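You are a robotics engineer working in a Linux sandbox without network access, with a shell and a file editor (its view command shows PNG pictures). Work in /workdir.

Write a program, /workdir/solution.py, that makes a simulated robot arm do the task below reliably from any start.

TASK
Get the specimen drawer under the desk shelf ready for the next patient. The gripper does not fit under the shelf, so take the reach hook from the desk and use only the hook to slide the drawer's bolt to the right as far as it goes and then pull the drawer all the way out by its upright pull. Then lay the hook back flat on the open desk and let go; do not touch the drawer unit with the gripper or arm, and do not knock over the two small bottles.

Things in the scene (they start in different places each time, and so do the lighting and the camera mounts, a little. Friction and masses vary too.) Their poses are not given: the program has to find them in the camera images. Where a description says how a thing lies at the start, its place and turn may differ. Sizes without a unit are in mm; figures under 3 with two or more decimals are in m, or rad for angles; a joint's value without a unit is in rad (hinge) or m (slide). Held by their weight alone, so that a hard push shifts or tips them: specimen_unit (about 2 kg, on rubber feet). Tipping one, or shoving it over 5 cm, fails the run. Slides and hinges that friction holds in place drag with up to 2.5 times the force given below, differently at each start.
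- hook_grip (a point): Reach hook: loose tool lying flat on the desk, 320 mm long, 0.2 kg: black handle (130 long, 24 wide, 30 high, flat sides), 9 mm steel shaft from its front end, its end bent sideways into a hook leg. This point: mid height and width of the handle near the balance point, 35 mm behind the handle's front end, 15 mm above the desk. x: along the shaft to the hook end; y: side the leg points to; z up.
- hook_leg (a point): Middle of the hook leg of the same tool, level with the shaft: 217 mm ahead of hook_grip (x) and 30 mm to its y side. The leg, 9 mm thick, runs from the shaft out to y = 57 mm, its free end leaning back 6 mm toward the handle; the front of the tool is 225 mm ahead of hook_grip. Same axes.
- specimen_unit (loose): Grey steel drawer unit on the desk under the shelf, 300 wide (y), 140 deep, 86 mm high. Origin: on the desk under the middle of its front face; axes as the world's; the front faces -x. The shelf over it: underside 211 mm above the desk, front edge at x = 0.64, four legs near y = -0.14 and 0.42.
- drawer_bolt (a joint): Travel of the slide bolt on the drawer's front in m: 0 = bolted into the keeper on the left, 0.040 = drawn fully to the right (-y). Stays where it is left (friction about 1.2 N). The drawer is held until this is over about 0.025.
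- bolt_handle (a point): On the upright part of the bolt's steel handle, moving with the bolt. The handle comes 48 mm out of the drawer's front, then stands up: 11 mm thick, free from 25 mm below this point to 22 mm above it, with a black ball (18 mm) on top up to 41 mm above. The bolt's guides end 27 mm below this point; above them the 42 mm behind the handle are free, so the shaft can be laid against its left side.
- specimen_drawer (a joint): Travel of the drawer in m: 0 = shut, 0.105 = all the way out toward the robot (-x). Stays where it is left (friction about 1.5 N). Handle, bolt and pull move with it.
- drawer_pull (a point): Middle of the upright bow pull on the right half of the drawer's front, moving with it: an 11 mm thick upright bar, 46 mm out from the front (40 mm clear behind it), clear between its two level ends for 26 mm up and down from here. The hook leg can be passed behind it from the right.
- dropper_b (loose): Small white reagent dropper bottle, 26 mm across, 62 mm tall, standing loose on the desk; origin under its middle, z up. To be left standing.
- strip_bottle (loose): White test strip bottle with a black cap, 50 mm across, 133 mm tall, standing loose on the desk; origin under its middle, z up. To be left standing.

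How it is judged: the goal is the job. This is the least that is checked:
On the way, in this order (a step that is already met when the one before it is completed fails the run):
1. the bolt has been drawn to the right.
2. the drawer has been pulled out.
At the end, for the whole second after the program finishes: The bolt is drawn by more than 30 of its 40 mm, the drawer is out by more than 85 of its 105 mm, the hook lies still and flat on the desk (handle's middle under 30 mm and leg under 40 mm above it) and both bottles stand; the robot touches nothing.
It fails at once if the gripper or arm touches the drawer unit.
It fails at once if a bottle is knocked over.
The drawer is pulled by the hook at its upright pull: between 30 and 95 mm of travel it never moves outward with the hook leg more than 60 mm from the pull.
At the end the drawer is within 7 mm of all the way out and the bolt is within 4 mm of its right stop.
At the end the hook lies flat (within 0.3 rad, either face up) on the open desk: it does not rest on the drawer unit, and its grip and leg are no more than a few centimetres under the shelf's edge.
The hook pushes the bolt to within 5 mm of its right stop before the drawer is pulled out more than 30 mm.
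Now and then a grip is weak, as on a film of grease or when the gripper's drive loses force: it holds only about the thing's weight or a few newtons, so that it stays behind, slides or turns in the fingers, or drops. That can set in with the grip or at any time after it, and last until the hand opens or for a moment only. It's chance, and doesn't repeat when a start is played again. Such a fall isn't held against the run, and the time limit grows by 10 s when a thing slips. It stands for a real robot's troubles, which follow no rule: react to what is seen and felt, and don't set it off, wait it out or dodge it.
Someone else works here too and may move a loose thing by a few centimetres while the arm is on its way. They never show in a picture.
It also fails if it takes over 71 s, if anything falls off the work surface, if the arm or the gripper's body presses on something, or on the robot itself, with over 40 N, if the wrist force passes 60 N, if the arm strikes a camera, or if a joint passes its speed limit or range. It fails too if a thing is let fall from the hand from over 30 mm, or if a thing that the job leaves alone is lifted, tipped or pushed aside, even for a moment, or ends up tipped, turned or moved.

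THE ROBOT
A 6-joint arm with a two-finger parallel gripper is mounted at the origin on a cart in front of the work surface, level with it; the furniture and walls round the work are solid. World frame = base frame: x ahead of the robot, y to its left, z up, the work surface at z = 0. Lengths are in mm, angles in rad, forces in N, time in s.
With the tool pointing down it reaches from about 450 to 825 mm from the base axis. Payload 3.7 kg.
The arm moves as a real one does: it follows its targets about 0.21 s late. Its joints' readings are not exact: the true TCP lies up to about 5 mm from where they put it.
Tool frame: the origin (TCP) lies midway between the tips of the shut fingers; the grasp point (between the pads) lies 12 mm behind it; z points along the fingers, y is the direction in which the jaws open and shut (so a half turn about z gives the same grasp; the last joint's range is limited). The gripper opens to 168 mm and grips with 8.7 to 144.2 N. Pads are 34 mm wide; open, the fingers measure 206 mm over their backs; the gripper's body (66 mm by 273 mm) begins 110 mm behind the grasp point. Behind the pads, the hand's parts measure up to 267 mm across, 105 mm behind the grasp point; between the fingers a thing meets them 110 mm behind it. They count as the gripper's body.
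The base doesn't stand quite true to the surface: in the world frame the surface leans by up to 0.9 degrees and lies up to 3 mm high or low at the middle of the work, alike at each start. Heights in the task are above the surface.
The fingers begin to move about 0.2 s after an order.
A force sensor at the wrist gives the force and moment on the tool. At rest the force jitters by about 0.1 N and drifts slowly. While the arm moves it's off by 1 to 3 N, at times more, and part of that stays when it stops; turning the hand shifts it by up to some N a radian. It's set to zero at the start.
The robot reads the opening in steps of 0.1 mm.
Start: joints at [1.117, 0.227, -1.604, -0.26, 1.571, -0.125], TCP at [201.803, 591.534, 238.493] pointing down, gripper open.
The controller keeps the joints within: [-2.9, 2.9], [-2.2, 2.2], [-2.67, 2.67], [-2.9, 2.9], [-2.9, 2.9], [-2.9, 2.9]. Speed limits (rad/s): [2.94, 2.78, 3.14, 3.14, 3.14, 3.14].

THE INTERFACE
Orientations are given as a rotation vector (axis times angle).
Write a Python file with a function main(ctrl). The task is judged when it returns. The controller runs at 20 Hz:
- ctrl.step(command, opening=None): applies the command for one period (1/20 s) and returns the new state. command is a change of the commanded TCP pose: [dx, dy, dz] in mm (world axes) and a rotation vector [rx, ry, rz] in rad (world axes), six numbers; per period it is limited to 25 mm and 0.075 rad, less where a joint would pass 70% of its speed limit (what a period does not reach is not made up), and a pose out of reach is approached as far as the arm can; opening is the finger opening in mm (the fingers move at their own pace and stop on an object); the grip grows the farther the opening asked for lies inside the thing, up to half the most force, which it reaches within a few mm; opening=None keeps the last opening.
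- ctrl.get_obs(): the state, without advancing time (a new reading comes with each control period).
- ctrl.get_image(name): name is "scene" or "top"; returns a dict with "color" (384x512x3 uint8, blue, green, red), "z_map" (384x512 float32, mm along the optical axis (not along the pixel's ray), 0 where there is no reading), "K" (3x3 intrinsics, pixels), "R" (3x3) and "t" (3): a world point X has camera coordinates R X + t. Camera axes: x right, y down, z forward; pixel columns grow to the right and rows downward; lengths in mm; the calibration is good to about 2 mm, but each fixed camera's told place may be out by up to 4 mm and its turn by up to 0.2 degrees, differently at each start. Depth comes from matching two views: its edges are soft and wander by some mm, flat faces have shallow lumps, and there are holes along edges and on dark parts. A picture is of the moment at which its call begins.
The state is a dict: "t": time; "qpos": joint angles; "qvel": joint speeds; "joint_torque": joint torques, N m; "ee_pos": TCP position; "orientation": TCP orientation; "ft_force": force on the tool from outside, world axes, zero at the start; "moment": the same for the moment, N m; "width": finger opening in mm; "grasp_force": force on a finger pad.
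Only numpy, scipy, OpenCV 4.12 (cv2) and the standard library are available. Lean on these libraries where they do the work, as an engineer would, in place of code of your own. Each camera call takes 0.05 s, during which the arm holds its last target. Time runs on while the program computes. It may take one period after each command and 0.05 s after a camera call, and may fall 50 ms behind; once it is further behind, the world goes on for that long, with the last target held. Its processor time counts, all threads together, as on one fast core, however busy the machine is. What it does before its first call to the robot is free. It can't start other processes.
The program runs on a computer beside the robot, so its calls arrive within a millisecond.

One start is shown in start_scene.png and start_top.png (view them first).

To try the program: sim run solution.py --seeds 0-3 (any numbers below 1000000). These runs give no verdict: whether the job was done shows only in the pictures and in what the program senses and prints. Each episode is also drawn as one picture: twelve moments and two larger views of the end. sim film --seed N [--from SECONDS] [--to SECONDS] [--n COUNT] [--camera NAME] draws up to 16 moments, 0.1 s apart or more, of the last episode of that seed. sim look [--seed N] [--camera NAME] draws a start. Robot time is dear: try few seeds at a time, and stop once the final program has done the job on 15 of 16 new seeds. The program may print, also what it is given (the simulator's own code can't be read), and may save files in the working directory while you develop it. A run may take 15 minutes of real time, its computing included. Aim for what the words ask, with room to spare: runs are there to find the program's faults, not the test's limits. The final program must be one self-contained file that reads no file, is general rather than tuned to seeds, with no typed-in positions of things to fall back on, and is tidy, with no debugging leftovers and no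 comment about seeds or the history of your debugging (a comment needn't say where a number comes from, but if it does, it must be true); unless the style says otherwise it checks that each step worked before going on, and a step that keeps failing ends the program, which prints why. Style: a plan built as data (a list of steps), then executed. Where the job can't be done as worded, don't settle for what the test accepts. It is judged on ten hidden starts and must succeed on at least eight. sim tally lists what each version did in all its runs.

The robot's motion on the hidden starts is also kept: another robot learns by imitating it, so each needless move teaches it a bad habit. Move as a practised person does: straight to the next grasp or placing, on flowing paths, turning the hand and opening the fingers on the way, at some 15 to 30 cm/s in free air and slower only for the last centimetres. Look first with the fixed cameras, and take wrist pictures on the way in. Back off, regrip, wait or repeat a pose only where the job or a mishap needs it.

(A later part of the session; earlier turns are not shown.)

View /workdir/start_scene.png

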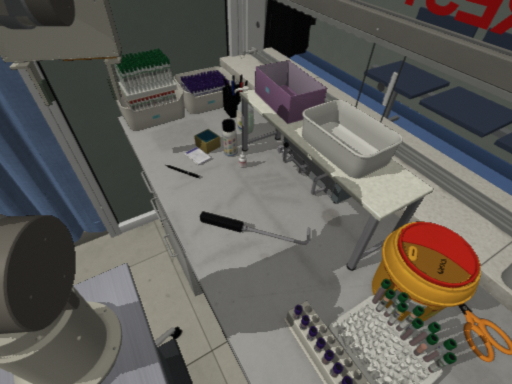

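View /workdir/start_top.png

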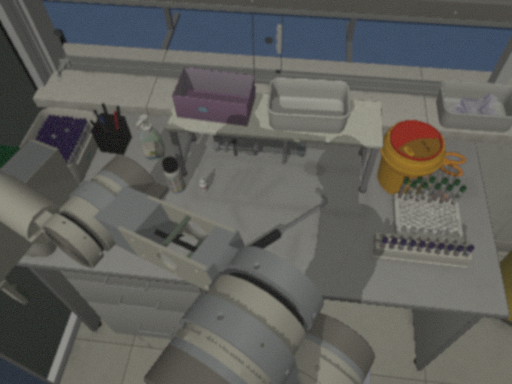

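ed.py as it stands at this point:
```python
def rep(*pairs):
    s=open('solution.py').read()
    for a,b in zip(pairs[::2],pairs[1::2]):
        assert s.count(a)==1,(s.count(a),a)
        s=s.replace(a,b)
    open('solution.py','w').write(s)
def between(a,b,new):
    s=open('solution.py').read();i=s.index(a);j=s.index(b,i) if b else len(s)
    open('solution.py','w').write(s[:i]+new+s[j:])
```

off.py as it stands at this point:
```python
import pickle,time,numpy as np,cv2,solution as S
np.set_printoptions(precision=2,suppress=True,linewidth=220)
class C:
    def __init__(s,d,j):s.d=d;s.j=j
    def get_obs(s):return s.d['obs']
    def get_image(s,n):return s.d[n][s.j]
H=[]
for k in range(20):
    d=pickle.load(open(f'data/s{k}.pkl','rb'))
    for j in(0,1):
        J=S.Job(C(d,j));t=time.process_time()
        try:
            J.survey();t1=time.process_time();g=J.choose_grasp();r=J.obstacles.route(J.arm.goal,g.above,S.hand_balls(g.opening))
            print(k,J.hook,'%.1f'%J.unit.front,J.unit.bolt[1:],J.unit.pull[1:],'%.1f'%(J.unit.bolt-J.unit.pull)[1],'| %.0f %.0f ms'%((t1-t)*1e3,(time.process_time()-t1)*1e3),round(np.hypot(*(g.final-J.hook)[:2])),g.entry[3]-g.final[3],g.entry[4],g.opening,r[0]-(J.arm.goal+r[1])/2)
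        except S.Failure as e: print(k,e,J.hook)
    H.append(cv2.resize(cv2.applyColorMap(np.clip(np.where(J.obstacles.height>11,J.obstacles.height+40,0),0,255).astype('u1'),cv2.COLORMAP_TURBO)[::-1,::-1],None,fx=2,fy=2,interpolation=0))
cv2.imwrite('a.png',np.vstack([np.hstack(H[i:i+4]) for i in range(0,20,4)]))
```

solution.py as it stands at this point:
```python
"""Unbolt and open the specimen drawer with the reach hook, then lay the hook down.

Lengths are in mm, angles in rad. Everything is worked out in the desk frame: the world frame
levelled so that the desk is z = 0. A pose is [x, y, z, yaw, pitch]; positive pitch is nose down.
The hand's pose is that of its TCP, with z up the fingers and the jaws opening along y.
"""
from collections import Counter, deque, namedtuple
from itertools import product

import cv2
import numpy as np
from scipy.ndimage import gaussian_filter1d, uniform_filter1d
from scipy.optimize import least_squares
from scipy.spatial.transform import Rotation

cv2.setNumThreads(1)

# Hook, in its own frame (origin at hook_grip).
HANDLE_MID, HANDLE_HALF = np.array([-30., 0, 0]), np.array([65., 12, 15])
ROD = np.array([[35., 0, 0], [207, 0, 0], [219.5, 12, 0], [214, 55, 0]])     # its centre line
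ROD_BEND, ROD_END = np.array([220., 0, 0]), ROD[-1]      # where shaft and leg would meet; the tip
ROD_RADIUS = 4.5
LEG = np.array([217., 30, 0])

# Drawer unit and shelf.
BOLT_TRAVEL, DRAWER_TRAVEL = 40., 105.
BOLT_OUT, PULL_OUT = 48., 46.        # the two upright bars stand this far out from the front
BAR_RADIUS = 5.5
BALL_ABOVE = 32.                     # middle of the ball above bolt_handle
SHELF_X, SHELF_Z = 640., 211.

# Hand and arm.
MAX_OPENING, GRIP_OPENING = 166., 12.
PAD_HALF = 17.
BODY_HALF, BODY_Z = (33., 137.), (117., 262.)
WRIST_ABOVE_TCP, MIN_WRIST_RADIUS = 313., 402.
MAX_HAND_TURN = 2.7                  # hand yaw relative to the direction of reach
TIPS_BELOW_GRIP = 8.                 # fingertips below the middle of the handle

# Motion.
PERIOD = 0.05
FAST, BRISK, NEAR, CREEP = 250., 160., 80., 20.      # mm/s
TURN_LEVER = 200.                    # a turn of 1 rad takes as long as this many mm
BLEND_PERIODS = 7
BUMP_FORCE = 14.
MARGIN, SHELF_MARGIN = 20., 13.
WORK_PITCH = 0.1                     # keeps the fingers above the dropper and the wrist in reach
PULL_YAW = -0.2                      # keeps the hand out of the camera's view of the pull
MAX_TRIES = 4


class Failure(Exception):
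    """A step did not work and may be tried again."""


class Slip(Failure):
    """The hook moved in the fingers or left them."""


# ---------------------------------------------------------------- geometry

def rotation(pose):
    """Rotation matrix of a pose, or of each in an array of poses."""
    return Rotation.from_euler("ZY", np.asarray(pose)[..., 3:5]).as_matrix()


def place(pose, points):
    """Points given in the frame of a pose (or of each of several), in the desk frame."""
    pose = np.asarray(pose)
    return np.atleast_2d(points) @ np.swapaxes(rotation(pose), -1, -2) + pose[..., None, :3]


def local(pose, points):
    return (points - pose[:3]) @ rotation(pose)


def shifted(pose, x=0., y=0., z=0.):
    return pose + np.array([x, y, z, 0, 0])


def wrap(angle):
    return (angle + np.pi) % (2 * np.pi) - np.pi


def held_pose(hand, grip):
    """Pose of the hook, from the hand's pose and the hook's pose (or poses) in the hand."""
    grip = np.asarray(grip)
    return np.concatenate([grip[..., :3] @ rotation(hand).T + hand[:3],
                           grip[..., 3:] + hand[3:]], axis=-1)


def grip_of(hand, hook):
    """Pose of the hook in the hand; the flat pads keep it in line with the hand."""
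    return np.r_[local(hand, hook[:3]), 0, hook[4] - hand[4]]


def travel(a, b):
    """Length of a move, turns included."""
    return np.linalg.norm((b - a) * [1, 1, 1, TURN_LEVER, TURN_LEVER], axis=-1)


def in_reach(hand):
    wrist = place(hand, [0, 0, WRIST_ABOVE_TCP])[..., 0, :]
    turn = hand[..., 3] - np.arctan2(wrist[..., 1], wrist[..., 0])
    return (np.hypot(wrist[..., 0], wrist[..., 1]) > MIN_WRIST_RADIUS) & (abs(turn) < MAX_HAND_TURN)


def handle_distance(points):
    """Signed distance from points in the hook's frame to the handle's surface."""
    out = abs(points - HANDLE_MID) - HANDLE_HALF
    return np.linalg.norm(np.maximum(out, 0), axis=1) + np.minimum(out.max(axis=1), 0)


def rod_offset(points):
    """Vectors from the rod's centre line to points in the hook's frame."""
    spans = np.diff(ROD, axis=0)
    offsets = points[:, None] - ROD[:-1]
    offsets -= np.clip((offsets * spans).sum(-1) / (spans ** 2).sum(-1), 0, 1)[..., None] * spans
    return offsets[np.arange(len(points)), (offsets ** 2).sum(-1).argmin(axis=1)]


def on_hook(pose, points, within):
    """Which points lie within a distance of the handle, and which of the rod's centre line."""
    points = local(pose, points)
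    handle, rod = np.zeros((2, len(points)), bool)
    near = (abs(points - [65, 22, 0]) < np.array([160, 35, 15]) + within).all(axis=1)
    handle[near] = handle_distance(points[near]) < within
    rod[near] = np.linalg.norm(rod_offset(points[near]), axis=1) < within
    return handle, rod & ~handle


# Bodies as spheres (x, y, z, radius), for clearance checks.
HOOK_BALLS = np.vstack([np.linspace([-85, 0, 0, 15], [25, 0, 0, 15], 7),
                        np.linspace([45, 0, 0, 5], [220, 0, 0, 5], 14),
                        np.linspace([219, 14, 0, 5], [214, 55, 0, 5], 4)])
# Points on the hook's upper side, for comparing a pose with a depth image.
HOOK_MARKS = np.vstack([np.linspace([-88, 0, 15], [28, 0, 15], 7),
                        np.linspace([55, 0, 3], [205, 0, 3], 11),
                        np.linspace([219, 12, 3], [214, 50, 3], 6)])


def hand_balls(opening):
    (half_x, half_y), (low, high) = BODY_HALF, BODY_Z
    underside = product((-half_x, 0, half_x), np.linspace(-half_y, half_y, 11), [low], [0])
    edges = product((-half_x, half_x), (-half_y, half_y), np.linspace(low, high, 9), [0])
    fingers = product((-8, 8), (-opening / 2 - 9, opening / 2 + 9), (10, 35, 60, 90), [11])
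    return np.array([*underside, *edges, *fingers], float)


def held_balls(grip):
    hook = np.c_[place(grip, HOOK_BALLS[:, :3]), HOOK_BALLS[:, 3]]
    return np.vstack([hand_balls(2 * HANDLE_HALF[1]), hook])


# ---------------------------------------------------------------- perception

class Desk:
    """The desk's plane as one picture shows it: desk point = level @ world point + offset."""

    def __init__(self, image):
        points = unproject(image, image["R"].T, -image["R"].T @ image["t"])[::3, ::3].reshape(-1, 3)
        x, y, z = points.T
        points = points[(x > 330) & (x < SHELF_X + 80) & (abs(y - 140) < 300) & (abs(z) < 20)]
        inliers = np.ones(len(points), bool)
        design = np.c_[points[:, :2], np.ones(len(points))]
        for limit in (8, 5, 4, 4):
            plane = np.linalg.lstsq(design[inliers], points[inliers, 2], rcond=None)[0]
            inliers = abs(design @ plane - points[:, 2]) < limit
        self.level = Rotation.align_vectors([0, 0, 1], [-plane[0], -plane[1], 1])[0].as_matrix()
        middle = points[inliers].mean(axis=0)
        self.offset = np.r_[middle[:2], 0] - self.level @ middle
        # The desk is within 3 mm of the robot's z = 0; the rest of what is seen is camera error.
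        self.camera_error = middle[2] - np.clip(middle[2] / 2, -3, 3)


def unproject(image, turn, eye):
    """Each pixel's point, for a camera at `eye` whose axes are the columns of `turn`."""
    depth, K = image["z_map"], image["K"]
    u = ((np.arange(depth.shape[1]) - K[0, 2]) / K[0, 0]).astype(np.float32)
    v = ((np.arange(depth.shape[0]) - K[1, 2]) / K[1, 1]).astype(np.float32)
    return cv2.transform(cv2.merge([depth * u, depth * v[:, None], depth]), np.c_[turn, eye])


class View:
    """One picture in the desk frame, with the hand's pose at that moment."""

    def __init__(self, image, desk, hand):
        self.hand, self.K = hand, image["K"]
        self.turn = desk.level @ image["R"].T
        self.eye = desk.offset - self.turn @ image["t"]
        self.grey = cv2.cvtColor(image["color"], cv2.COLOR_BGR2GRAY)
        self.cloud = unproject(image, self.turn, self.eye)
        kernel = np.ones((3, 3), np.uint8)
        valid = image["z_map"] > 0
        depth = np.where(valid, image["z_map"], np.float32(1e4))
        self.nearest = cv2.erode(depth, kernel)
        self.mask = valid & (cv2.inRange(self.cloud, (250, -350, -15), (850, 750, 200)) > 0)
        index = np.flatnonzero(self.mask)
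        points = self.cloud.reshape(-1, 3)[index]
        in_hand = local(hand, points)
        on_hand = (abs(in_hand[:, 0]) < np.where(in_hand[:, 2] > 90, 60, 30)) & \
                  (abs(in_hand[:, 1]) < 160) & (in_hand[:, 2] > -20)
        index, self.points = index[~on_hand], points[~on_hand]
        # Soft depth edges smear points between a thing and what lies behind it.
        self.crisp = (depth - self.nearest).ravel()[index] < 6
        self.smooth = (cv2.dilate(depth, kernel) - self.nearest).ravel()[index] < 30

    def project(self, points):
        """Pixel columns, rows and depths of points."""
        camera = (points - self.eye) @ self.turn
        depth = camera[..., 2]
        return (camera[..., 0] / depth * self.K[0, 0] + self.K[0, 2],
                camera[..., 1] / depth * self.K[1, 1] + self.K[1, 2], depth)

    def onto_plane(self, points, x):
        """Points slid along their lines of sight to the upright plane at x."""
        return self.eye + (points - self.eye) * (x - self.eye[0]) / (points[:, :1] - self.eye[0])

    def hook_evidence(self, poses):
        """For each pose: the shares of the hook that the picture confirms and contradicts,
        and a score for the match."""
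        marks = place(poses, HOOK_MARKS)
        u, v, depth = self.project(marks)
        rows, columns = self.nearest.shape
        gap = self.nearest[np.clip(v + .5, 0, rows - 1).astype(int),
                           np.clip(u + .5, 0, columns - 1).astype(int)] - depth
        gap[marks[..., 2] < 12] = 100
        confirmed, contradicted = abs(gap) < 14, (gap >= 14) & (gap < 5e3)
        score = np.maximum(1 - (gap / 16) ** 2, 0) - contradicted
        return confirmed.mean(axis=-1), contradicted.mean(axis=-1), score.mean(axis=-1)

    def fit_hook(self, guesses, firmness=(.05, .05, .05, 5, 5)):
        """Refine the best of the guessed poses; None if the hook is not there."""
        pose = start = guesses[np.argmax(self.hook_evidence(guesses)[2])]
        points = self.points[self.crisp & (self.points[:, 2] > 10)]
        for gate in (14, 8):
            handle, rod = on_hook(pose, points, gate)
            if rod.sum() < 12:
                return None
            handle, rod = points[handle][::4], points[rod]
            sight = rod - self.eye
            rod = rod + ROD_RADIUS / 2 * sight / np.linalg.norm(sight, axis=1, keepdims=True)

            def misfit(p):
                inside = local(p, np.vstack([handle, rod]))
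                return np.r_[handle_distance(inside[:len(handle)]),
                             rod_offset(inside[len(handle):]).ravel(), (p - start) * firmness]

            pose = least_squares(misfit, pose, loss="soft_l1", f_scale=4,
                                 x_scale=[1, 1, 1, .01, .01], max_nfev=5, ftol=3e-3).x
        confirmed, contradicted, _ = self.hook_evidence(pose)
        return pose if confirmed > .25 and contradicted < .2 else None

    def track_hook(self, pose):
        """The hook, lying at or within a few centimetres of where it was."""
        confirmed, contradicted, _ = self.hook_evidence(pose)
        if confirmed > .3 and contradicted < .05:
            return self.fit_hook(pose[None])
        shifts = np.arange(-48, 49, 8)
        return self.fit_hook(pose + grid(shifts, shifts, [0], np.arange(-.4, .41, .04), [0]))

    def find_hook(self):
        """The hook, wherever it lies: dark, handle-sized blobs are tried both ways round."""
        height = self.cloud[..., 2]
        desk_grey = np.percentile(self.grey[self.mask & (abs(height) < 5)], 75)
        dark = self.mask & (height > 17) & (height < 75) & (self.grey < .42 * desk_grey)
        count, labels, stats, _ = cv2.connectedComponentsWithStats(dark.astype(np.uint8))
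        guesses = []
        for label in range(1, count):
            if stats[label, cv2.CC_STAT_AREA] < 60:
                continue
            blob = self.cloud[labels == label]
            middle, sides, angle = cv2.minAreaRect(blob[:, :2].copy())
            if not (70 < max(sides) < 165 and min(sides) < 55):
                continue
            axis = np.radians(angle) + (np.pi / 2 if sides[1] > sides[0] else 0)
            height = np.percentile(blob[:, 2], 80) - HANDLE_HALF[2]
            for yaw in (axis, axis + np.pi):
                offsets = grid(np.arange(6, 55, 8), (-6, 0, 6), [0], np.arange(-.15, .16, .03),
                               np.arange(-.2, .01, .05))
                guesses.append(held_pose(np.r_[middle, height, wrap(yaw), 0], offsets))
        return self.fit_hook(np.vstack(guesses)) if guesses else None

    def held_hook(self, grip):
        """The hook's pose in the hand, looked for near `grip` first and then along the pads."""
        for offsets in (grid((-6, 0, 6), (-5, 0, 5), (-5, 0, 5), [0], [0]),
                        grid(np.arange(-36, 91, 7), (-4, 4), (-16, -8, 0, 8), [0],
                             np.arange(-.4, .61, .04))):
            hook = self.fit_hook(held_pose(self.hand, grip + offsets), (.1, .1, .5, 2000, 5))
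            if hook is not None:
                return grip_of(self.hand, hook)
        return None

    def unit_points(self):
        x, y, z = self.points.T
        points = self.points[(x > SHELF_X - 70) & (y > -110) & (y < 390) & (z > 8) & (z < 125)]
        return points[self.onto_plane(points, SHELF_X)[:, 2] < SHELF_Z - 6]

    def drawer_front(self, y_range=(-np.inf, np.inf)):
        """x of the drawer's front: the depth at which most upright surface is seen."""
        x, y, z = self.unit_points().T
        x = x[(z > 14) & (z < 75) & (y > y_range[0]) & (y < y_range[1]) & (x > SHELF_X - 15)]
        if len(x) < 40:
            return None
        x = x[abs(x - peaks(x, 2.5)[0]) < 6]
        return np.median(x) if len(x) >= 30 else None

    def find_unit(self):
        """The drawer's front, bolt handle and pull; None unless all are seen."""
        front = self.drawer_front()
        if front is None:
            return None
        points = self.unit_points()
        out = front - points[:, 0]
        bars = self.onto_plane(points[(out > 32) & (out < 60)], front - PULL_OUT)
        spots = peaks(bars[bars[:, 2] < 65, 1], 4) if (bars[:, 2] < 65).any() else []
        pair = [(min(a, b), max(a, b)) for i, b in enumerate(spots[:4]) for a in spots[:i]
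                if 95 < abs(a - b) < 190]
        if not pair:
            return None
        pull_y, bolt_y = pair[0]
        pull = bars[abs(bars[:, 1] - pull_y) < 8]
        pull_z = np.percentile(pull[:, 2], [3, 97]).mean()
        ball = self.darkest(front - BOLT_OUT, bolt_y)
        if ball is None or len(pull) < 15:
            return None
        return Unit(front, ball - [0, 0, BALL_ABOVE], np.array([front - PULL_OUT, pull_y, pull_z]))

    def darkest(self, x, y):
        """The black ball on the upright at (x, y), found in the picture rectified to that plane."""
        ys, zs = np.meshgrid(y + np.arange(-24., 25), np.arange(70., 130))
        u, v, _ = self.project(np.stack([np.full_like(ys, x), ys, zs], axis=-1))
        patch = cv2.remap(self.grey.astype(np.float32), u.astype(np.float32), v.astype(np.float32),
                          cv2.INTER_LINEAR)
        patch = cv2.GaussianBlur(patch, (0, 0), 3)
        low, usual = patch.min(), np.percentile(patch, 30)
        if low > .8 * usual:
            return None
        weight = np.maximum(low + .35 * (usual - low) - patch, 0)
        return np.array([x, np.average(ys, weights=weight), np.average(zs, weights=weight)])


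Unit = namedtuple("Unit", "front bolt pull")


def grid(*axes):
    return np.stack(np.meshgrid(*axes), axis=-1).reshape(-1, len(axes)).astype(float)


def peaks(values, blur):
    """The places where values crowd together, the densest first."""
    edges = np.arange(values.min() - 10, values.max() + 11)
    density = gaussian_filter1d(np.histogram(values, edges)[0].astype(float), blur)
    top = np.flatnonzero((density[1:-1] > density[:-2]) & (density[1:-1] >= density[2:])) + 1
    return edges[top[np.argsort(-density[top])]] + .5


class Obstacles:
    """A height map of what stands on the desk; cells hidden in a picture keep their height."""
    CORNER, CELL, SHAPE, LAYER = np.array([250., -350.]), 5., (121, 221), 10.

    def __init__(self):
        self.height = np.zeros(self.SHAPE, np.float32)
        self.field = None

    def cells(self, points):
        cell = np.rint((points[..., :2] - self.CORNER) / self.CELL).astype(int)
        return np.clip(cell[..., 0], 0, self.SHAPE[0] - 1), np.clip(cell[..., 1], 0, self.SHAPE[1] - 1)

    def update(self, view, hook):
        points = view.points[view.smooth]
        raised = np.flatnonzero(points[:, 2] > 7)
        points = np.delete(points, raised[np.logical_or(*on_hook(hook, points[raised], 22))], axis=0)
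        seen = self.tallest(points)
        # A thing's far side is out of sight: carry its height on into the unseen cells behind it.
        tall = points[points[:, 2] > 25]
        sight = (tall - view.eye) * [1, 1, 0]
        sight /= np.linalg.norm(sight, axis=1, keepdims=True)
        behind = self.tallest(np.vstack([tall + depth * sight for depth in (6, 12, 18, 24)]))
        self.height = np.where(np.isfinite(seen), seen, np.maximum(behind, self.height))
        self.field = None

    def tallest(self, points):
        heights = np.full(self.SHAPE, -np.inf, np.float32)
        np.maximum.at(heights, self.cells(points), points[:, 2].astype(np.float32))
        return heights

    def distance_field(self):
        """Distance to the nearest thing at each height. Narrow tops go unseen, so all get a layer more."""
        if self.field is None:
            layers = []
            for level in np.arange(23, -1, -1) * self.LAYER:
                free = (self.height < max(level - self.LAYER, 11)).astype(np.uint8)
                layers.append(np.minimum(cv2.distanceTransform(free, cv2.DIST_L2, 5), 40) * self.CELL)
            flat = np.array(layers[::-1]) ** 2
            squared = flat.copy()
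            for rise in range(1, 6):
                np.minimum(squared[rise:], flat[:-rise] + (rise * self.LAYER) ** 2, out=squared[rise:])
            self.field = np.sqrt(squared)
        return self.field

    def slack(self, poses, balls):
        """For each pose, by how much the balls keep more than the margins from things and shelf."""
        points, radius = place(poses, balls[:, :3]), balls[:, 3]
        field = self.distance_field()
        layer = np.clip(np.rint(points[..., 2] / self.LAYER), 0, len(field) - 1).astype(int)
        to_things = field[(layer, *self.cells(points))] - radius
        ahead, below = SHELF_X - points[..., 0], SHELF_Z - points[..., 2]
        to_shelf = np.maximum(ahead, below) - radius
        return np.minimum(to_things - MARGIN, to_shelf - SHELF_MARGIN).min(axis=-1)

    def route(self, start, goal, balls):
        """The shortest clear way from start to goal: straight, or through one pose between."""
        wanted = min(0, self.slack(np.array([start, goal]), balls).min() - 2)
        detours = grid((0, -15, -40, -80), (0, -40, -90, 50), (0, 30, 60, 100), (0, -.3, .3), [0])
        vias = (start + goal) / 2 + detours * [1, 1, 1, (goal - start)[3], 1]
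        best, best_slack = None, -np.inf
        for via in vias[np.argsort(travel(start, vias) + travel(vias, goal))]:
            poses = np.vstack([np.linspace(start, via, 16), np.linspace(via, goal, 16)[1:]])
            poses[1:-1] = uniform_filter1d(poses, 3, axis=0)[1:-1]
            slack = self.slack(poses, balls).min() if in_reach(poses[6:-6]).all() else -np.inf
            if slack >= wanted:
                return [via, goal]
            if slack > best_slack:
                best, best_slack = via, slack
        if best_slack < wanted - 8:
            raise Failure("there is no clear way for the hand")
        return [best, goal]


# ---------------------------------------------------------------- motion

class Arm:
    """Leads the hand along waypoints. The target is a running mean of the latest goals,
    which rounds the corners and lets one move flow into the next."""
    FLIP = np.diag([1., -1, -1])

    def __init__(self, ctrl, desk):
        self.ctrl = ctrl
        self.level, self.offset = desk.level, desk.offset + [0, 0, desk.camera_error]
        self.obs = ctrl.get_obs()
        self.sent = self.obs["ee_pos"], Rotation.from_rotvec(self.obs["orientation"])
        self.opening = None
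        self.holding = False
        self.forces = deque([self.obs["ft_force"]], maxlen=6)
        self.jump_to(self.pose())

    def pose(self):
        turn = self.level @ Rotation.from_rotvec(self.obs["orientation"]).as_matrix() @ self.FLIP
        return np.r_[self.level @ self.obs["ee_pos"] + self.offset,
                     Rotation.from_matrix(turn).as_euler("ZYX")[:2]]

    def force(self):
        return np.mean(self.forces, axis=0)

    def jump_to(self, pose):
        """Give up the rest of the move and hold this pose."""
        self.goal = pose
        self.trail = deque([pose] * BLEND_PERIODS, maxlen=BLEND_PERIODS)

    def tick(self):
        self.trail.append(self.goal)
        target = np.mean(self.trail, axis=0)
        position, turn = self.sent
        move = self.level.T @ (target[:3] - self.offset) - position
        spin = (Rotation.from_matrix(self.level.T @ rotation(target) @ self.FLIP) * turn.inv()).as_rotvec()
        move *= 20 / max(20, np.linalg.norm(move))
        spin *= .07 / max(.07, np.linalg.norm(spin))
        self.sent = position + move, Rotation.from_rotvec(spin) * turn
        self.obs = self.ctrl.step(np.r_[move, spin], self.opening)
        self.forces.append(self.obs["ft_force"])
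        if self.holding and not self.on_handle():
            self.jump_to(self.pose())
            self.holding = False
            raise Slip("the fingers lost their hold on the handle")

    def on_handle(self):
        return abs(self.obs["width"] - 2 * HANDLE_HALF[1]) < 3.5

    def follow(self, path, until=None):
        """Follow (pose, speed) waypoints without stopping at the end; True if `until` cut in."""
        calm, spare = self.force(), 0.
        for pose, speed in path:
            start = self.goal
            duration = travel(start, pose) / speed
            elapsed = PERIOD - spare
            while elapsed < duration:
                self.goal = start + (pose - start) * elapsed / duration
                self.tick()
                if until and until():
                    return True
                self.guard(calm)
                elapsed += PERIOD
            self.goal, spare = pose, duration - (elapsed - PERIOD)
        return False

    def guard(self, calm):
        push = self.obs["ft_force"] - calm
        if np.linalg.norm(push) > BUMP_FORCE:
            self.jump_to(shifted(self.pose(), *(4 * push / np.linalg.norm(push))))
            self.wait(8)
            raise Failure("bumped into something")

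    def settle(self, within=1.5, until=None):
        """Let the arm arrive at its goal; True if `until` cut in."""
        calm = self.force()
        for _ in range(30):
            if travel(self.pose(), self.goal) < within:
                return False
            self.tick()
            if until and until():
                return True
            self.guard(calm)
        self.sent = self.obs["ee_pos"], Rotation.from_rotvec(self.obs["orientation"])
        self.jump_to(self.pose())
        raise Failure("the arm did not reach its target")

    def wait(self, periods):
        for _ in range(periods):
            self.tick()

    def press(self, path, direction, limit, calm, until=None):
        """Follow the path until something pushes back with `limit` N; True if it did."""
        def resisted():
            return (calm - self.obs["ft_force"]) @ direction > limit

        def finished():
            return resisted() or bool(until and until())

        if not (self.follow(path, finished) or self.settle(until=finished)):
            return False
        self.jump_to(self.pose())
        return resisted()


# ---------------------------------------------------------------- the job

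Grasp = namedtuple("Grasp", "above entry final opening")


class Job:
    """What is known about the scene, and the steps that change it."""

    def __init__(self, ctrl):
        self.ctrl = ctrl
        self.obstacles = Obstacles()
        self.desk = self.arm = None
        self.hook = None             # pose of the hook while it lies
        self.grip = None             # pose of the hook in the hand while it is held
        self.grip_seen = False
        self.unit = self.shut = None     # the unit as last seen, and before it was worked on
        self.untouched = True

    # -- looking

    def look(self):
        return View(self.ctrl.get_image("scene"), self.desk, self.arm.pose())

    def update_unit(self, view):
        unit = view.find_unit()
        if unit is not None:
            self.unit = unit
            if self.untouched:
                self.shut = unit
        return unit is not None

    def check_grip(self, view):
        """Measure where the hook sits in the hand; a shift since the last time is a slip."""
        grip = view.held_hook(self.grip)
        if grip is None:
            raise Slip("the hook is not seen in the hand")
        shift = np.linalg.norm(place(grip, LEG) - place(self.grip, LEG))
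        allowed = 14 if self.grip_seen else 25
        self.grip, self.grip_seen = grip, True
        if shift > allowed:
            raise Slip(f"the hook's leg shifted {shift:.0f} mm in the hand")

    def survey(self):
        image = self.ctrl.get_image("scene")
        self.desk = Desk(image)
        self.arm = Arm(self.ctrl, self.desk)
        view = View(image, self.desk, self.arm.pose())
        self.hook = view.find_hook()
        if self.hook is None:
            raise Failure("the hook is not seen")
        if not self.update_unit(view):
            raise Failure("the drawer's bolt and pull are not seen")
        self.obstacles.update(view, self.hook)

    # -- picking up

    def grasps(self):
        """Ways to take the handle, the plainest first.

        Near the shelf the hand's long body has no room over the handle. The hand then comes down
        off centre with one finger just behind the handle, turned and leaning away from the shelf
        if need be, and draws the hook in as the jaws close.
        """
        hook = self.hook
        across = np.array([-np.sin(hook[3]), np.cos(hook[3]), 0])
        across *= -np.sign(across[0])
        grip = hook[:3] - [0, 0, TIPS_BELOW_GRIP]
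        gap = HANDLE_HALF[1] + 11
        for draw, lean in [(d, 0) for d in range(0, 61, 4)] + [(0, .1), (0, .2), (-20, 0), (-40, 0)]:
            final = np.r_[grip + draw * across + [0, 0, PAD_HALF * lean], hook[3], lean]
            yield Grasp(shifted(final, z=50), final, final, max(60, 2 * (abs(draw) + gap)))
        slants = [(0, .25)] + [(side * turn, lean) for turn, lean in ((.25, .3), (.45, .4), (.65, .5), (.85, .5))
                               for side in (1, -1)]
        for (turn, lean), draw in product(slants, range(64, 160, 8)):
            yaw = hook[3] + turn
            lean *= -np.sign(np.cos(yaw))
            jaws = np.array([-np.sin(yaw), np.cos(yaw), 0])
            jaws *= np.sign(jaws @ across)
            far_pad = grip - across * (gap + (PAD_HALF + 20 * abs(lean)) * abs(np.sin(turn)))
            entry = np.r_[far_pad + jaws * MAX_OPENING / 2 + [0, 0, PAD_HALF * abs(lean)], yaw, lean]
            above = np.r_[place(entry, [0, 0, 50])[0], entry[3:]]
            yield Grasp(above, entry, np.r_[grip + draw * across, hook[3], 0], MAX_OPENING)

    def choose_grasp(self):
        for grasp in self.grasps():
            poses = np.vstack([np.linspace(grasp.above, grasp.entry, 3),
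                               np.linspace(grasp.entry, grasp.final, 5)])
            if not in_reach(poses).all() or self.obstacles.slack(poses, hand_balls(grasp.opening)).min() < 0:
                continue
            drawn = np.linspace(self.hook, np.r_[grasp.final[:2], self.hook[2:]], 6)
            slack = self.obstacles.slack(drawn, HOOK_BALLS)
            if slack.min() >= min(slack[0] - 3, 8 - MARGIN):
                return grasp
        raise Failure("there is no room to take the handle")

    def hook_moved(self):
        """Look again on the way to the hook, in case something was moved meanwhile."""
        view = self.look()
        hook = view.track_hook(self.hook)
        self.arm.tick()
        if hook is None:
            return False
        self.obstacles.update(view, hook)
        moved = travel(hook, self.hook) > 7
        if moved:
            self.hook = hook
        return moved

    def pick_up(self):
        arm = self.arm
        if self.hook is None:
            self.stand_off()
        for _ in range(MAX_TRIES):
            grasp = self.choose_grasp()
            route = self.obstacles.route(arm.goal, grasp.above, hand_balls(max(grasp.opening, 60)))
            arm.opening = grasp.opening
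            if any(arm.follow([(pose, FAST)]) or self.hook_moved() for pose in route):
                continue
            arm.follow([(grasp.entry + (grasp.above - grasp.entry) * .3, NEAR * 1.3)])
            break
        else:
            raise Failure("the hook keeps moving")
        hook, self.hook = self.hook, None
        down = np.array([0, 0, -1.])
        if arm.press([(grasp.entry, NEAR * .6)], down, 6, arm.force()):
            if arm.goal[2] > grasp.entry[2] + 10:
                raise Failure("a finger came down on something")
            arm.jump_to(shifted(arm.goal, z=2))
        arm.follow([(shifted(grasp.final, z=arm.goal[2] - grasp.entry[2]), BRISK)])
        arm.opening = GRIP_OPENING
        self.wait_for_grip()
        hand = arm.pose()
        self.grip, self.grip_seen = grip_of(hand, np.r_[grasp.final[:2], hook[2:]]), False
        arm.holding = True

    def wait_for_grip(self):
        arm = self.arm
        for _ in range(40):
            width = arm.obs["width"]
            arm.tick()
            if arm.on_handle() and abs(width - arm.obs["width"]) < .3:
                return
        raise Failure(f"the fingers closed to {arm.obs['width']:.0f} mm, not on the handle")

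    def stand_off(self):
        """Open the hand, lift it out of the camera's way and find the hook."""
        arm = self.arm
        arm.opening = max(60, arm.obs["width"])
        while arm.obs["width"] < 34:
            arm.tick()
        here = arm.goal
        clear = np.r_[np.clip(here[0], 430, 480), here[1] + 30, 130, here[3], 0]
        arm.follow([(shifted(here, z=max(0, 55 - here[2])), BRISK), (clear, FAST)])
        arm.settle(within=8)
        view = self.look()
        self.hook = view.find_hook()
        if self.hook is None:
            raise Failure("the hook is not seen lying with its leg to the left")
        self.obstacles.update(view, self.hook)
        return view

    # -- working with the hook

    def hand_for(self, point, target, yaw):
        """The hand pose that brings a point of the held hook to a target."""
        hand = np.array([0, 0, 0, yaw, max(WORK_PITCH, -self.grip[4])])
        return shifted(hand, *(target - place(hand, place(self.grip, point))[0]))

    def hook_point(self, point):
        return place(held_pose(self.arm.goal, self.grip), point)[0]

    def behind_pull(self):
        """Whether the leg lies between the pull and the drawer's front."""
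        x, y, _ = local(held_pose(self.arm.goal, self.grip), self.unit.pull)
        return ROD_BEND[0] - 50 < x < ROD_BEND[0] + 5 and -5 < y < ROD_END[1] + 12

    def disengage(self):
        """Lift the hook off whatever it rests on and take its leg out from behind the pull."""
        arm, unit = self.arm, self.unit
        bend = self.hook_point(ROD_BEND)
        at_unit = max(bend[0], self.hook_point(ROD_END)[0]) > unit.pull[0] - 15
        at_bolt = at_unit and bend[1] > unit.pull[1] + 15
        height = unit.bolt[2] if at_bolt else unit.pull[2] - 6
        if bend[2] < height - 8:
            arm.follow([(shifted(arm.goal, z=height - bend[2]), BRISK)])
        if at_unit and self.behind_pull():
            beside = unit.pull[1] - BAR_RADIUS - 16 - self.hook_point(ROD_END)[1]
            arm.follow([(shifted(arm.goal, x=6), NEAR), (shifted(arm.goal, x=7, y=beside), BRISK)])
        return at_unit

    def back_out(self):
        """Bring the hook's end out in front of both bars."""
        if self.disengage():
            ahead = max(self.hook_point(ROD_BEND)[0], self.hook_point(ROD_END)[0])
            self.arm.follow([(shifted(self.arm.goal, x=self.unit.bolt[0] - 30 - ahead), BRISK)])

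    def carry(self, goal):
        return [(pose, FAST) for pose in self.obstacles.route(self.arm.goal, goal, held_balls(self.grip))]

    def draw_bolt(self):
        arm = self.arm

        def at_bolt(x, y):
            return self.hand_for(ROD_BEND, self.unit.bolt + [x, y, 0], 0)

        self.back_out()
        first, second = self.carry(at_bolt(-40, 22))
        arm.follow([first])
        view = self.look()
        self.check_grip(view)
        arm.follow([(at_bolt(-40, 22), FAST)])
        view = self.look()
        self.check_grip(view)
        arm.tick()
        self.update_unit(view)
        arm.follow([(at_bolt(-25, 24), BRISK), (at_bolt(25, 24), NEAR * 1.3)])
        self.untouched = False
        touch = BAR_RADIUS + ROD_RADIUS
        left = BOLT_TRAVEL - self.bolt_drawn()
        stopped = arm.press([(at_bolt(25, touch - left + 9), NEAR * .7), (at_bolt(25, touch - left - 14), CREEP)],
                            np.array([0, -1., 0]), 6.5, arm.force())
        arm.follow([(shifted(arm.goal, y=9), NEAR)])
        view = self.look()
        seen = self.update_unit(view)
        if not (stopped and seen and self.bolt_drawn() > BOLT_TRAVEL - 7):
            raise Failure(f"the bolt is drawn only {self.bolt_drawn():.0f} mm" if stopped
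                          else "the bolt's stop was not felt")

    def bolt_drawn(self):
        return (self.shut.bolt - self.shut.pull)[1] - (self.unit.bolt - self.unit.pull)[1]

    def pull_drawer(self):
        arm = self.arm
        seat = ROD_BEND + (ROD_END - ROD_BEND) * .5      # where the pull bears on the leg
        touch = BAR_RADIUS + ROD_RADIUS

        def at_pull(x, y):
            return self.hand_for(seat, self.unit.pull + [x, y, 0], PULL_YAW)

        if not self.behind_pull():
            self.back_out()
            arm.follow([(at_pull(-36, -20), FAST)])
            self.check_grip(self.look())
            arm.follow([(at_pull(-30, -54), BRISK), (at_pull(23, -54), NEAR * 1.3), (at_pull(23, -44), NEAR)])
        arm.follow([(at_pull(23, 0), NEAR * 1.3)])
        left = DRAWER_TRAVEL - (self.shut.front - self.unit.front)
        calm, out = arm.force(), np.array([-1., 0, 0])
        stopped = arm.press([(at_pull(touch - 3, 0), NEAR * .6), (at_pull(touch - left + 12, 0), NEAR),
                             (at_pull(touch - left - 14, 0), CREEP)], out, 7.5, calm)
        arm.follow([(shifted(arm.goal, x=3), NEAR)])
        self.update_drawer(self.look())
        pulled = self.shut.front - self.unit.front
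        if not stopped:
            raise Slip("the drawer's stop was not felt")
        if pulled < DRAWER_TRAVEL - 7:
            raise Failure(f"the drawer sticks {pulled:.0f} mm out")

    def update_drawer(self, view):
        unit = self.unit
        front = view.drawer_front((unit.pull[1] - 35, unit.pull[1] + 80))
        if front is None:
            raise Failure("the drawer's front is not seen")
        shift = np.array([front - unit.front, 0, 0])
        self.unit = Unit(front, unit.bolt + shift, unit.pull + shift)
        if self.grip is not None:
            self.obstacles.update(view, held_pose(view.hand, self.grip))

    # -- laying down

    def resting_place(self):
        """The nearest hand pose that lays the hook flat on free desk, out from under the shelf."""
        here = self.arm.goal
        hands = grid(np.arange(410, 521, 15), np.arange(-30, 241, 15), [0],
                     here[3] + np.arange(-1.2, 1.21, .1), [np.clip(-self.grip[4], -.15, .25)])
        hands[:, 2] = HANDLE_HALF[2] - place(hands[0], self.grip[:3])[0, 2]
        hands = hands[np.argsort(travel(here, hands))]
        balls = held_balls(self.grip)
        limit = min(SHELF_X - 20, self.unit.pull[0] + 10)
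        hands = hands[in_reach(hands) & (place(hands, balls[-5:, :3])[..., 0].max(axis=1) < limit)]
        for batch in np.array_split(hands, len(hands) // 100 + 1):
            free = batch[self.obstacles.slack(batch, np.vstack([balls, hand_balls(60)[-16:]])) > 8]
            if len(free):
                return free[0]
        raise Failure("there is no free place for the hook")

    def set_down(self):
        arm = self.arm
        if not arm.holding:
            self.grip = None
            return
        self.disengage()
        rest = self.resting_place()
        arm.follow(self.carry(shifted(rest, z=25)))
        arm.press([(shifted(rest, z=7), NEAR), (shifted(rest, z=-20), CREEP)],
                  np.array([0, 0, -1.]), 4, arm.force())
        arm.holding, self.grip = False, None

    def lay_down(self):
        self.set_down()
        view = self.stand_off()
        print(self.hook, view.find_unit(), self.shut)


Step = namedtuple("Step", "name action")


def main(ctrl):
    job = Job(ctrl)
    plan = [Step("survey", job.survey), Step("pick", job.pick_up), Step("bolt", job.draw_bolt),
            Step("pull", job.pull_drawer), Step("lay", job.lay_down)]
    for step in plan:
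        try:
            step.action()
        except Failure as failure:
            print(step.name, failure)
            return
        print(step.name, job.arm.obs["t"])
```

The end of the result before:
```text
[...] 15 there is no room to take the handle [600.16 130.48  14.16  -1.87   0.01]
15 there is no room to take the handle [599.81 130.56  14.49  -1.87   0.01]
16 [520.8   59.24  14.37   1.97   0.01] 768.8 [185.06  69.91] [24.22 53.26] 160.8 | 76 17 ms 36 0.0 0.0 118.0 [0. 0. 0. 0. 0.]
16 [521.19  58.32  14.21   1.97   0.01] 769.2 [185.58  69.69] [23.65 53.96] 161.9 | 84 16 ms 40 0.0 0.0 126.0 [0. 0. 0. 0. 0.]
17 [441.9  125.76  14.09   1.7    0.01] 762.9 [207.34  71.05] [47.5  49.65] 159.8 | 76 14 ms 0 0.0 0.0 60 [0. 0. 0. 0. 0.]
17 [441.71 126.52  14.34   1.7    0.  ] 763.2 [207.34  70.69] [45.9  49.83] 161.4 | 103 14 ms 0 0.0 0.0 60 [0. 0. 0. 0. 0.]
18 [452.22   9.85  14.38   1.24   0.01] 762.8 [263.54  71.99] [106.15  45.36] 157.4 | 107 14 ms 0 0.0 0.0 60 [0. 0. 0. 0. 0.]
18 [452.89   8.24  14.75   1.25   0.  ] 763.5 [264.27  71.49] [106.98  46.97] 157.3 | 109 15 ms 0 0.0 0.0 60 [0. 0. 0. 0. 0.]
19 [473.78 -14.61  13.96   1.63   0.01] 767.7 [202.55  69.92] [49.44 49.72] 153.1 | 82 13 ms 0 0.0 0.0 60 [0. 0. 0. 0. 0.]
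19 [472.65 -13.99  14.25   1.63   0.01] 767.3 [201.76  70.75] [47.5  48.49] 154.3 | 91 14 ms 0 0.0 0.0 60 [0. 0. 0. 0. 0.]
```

```bash
cd /workdir; cat > g.py <<'E'
import pickle,numpy as np,solution as S
np.set_printoptions(precision=2,suppress=True,linewidth=220)
class C:
    def __init__(s,d,j):s.d=d;s.j=j
    def get_obs(s):return s.d['obs']
    def get_image(s,n):return s.d[n][s.j]
for k in(11,15):
    J=S.Job(C(pickle.load(open(f'data/s{k}.pkl','rb')),0));J.survey();E=S.Obstacles()
    for n,g in enumerate(J.grasps()):
        poses=np.vstack([np.linspace(g.above,g.entry,3),np.linspace(g.entry,g.final,5)]);b=S.hand_balls(g.opening)
        d=np.hypot(*(g.final-J.hook)[:2])
        if (k==11 and 50<d<66) or (k==15 and 115<d<124):print(k,round(d),g.entry,S.in_reach(poses).all(),J.obstacles.slack(poses,b).round(),E.slack(poses,b).round(),J.obstacles.slack(np.linspace(J.hook,np.r_[g.final[:2],J.hook[2:]],4),S.HOOK_BALLS).round())
E
python3 g.py
```

```text
11 52 [ 482.88 -108.06    6.06    1.95    0.  ] True [ 5. -0. -3. -3. -3. -3. -3. -3.] [5. 5. 5. 5. 5. 5. 5. 5.] [ 25.  13.  -6. -24.]
11 56 [ 479.17 -109.55    6.06    1.95    0.  ] True [8. 3. 1. 1. 1. 1. 1. 1.] [8. 8. 8. 8. 8. 8. 8. 8.] [ 25.   9.  -9. -28.]
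11 60 [ 475.46 -111.04    6.06    1.95    0.  ] True [10.  3.  2.  2.  2.  2.  2.  2.] [12. 12. 12. 12. 12. 12. 12. 12.] [ 25.   7. -13. -30.]
11 64 [ 475.46 -111.04   10.31    1.95    0.25] True [26. 15.  9.  9.  9.  9.  7.  7.] [28. 27. 28. 28. 25. 22. 19. 16.] [ 25.   7. -14. -35.]
11 64 [ 490.79 -127.02   11.16    2.2     0.3 ] True [-13. -21. -26. -26. -16. -11.   1.   7.] [36. 35. 34. 34. 29. 23. 18. 16.] [ 25.   7. -14. -35.]
11 64 [475.48 -88.91  11.16   1.7    0.3 ] True [18. 18. 18. 18. 19. 19. 15.  7.] [18. 18. 18. 18. 19. 19. 18. 16.] [ 25.   7. -14. -35.]
11 64 [ 506.67 -137.41   12.86    2.4     0.4 ] True [-31. -31. -31. -31. -31. -21. -11.   7.] [54. 46. 48. 48. 35. 26. 18. 16.] [ 25.   7. -14. -35.]
11 64 [479.77 -70.41  12.86   1.5   -0.4 ] True [10.  6.  9.  9.  0.  0.  5.  7.] [13. 13. 14. 14.  8.  3.  5. 16.] [ 25.   7. -14. -35.]
11 64 [ 525.05 -145.26   14.56    2.6     0.5 ] False [-31. -31. -31. -31. -31. -31. -16.   7.] [75. 65. 62. 62. 46. 31. 19. 16.] [ 25.   7. -14. -35.]
11 64 [487.61 -52.04  14.56   1.3   -0.5 ] True [15. 13. 12. 12.  9.  0.  3.  7.] [21. 22. 21. 21. 11.  5.  3. 16.] [ 25.   7. -14. -35.]
11 64 [ 543.71 -150.83   14.56    2.8     0.5 ] False [-21. -31. -31. -31. -31. -31. -21.   7.] [85. 75. 65. 65. 48. 31. 17. 16.] [ 25.   7. -14. -35.]
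11 64 [497.24 -35.1   14.56   1.1   -0.5 ] True [25. 20. 17. 17.  7.  0.  1.  7.] [31. 29. 32. 32. 13.  6.  3. 16.] [ 25.   7. -14. -35.]
15 120 [542.88 148.33  10.41  -1.87   0.25] True [-39. -39. -39. -39. -29. -20. -10.   1.] [-39. -39. -39. -39. -29. -20. -10.   1.] [45. 66. 72. 47.]
15 120 [544.67 126.26  11.26  -1.62   0.3 ] True [-52. -52. -52. -52. -37. -23. -11.   1.] [-52. -52. -52. -52. -37. -23. -11.   1.] [45. 66. 72. 47.]
15 120 [556.88 165.47  11.26  -2.12   0.3 ] True [-29. -28. -28. -28. -24. -20. -11.   1.] [-29. -28. -28. -28. -24. -20. -11.   1.] [45. 66. 72. 47.]
15 120 [550.41 108.17  12.96  -1.42  -0.4 ] True [-49. -49. -49. -49. -43. -34. -20.   1.] [-49. -49. -49. -49. -43. -34. -20.   1.] [45. 66. 72. 47.]
15 120 [571.88 177.11  12.96  -2.32   0.4 ] True [-12.  -9. -10. -10. -15. -16. -10.   1.] [-12.  -9. -10. -10. -15. -16. -10.   1.] [45. 66. 72. 47.]
15 120 [559.7   90.48  14.66  -1.22  -0.5 ] True [-32. -33. -31. -31. -38. -32. -22.   1.] [-32. -33. -31. -31. -38. -32. -22.   1.] [45. 66. 72. 47.]
15 120 [589.58 186.39  14.66  -2.52   0.5 ] False [  7.  11.   8.   8.  -3. -10. -10.   1.] [  7.  11.   8.   8.  -3. -10. -10.   1.] [45. 66. 72. 47.]
15 120 [570.64  74.37  14.66  -1.02  -0.5 ] True [-20. -21. -19. -19. -35. -34. -22.   1.] [-20. -21. -19. -19. -35. -34. -22.   1.] [45. 66. 72. 47.]
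15 120 [607.73 193.44  14.66  -2.72   0.5 ] False [ 18.  15.  17.  17.   0.  -9. -12.   1.] [ 18.  15.  17.  17.   0.  -9. -12.   1.] [45. 66. 72. 47.]
```

```bash
cd /workdir; python3 - <<'E'
from ed import *
between('WRIST_ABOVE_TCP, MIN','TIPS_BELOW','''SHOULDER_Z, WRIST_ASIDE, WRIST_LINK, WRIST_ABOVE_TCP = 310., 78., 230., 313.
MIN_SPAN = 163.                      # shoulder to fourth joint, with the elbow nearly folded
MAX_HAND_TURN = 2.8                  # of the last joint
''')
between('def in_reach','def handle_distance','''def in_reach(hands):
    """Whether the elbow and the last joint stay within their ranges at each pose."""
    axes = rotation(hands)
    wrist = hands[:, :3] + WRIST_ABOVE_TCP * axes[:, :, 2]
    base = np.arctan2(wrist[:, 1], wrist[:, 0]) - np.arcsin(WRIST_ASIDE / np.hypot(*wrist[:, :2].T))
    side = np.c_[-np.sin(base), np.cos(base), np.zeros_like(base)]
    link = np.cross(side, axes[:, :, 2])
    link /= np.linalg.norm(link, axis=1, keepdims=True)
    span = np.linalg.norm(wrist - WRIST_ASIDE * side - WRIST_LINK * link - [0, 0, SHOULDER_Z], axis=1)
    return (span > MIN_SPAN) & ((link * axes[:, :, 0]).sum(axis=1) > np.cos(MAX_HAND_TURN))


''')
between('        hook = self.hook\n        across','    def hook_moved','''        hook = self.hook
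        along = np.array([np.cos(hook[3]), np.sin(hook[3]), 0])
        across = np.cross(along, [0, 0, 1])
        across *= -np.sign(across[0])
        grip = hook[:3] - [0, 0, TIPS_BELOW_GRIP]
        gap = HANDLE_HALF[1] + 11
        skews = (0, .25, -.25, .5, -.5)
        upright = [(0, 0, 0), *product(range(4, 61, 4), skews, [0]),
                   (0, 0, .1), (0, 0, .2), (-20, 0, 0), (-40, 0, 0), (-60, 0, 0)]
        for draw, skew, lean in upright:
            entry = np.r_[grip + draw * across + [0, 0, PAD_HALF * lean], hook[3], lean]
            yield Grasp(shifted(entry, z=50), entry, shifted(entry, *(draw * skew * along)),
                        max(60, 2 * (abs(draw) + gap)))
        slants = [(0, .25), (.25, .3), (.45, .4), (.65, .5), (.85, .55)]
        for (turn, lean), side, draw, skew in product(slants, (1, -1), range(64, 170, 12), skews[:3]):
            yaw = hook[3] + side * turn
            jaws = np.array([-np.sin(yaw), np.cos(yaw), 0])
            jaws *= np.sign(jaws @ across)
            far_pad = grip - across * (gap + (PAD_HALF + 20 * lean) * np.sin(turn))
            entry = np.r_[far_pad + jaws * MAX_OPENING / 2 + [0, 0, PAD_HALF * lean],
                          yaw, -lean * np.sign(np.cos(yaw))]
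            yield Grasp(np.r_[place(entry, [0, 0, 50])[0], entry[3:]], entry,
                        np.r_[grip + draw * (across + skew * along), hook[3], 0], MAX_OPENING)

    def choose_grasp(self):
        """The first grasp that keeps the margins, or else the one that comes closest to them."""
        grasps = list(self.grasps())
        above, entry, final = (np.array(poses) for poses in list(zip(*grasps))[:3])
        shelf = np.minimum(*(self.obstacles.slack(poses, hand_balls(60)[33:69:2]) for poses in (entry, final)))
        best, best_slack = None, -7
        for index in np.flatnonzero(in_reach(above) & in_reach(entry) & in_reach(final) & (shelf > best_slack)):
            grasp = grasps[index]
            drawn = self.obstacles.slack(
                np.linspace(self.hook, np.r_[grasp.final[:2], self.hook[2:]], 6), HOOK_BALLS)
            slack = min(
                drawn.min() - min(drawn[0] - 3, -5),
                self.obstacles.slack(np.linspace(grasp.above, grasp.entry, 3), hand_balls(grasp.opening)).min(),
                self.obstacles.slack(np.linspace(grasp.entry, grasp.final, 6), hand_balls(60)).min())
            if slack >= 0:
                return grasp
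            if slack > best_slack:
                best, best_slack = grasp, slack
        if best is None:
            raise Failure("there is no room to take the handle")
        return best

''')
rep('''        arm.follow([(shifted(grasp.final, z=arm.goal[2] - grasp.entry[2]), BRISK)])
        arm.opening = GRIP_OPENING
''','''        self.draw_in(shifted(grasp.final, z=arm.goal[2] - grasp.entry[2]))
''','''    def wait_for_grip(self):
        arm = self.arm
''','''    def draw_in(self, final):
        """Move to the final grasp pose with the jaws closing in step."""
        arm = self.arm
        length, wide, narrow = travel(arm.goal, final), arm.opening, 36

        def close_in_step():
            arm.opening = np.interp(travel(arm.target, final), [0, length], [narrow, wide])

        if length > 3:
            arm.follow([(final, min(BRISK, length * JAW_SPEED / (wide - narrow)))], close_in_step)

    def wait_for_grip(self):
        arm = self.arm
        arm.opening = GRIP_OPENING
''','''        target = np.mean(self.trail, axis=0)
''','''        target = self.target = np.mean(self.trail, axis=0)
''','self.goal = pose\n','self.goal = self.target = pose\n','PAD_HALF = 17.\n','PAD_HALF = 17.\nJAW_SPEED = 150.\n')
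E
OMP_NUM_THREADS=1 python3 off.py | cut -d'|' -f2 | awk 'NR%2'
cat > dev.py <<'E'
import pickle,time,sys,numpy as np,traceback
sys.path.insert(0,'/workdir')
import solution as S
np.set_printoptions(precision=2,suppress=True,linewidth=220)
class Rec:
    def __init__(s,c):s.c=c;s.L=[];s.I=[]
    def get_obs(s):return s.c.get_obs()
    def get_image(s,n):
        o=s.c.get_obs();i=s.c.get_image(n);s.I.append((o,i));return i
    def step(s,c,w=None):
        o=s.c.step(c,w);s.L.append(dict(o,cmd=c,w=w));return o
def trace(cls,name,f):
    o=getattr(cls,name)
    def g(self,*a,**k):
        t=time.process_time();r=o(self,*a,**k);print('  %.2f'%(REC.L[-1]['t'] if REC.L else 0),name,f(self,a,r),'%.0fms'%((time.process_time()-t)*1e3));return r
    setattr(cls,name,g)
for n in('held_hook','track_hook','find_hook','find_unit'):trace(S.View,n,lambda s,a,r:r if r is None or not hasattr(r,'front') else (round(float(r.front),1),r.bolt,r.pull))
trace(S.Job,'choose_grasp',lambda s,a,r:(r.entry,r.final,r.opening))
trace(S.Job,'resting_place',lambda s,a,r:r)
trace(S.Job,'update_drawer',lambda s,a,r:s.shut.front-s.unit.front)
trace(S.Obstacles,'route',lambda s,a,r:r[0]-(a[0]+a[1])/2)
trace(S.Arm,'press',lambda s,a,r:(r,s.goal))
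def main(ctrl,wrap=Rec):
    global REC
    REC=wrap(ctrl)
    try:S.main(REC)
    except Exception:traceback.print_exc(file=sys.stdout)
    name='log_%d.pkl'%(int(REC.I[0][1]['t'][0]*1000)%100000);print(name)
    pickle.dump((REC.L,REC.I),open('logs/'+name,'wb'))
E
mkdir -p logs; sim run dev.py --seeds 0
```

```text
 156 45 ms 4 0.0 0.0 60 [0. 0. 0. 0. 0.]
 99 40 ms 0 0.0 0.0 60 [0. 0. 0. 0. 0.]
 105 39 ms 0 0.0 0.0 60 [0. 0. 0. 0. 0.]
 94 36 ms 0 0.0 0.0 60 [0. 0. 0. 0. 0.]
 114 42 ms 32 0.0 0.0 110.0 [0. 0. 0. 0. 0.]
 94 40 ms 24 0.0 0.0 94.0 [0. 0. 0. 0. 0.]
 97 72 ms 76 0.25 0.3 166.0 [0. 0. 0. 0. 0.]
 100 46 ms 56 0.0 0.0 158.0 [0. 0. 0. 0. 0.]
 117 44 ms 24 0.0 0.0 94.0 [0. 0. 0. 0. 0.]
 79 26 ms 20 0.0 0.0 86.0 [0. 0. 0. 0. 0.]
 55 27 ms 60 0.0 0.0 166.0 [0. 0. 0. 0. 0.]
11 there is no room to take the handle [531.14 -88.69  14.06   1.95   0.01]
 83 25 ms 0 0.0 0.0 60 [0. 0. 0. 0. 0.]
 74 29 ms 0 0.0 0.0 60 [0. 0. 0. 0. 0.]
 62 28 ms 52 0.0 0.0 150.0 [0. 0. 0. 0. 0.]
 63 28 ms 153 -0.6500000000000001 0.5 166.0 [-40.   0.   0.   0.   0.]
 54 25 ms 36 0.0 0.0 118.0 [0. 0. 0. 0. 0.]
 53 24 ms 0 0.0 0.0 60 [0. 0. 0. 0. 0.]
 78 23 ms 0 0.0 0.0 60 [0. 0. 0. 0. 0.]
 60 25 ms 0 0.0 0.0 60 [0. 0. 0. 0. 0.]
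seed 0: ran (6.73 s, 0.13 s of it while the program computed)
  peaks (forces smoothed over 0.04 s; joint_speed as a share of its limit): {'wrist_N': 4.09, 'joint_speed': 0.39}
  printed:
      0.00 find_hook [440.37  40.3   13.91   1.18   0.01] 67ms
      0.00 find_unit (762.3, array([714.28, 253.73,  71.57]), array([716.28,  99.03,  48.2 ])) 4ms
    survey 0.05
      0.00 choose_grasp (array([440.37,  40.3 ,   5.91,   1.18,   0.  ]), array([440.37,  40.3 ,   5.91,   1.18,   0.  ]), 60) 36ms
      0.00 route [0. 0. 0. 0. 0.] 4ms
      1.43 track_hook [439.85  40.77  14.24   1.17   0.  ] 16ms
      2.78 track_hook [440.72  39.5   13.91   1.18   0.01] 12ms
      4.03 press (False, array([440.37,  40.3 ,   5.91,   1.18,   0.  ])) 28ms
    pick 4.5833
      4.73 route [0. 0. 0. 0. 0.] 15ms
      5.38 held_hook None 28ms
    bolt the hook is not seen in the hand
    log_23012.pkl
seed 0 drawn, picture: /workdir/pics/film_22_0.png
1 run
```

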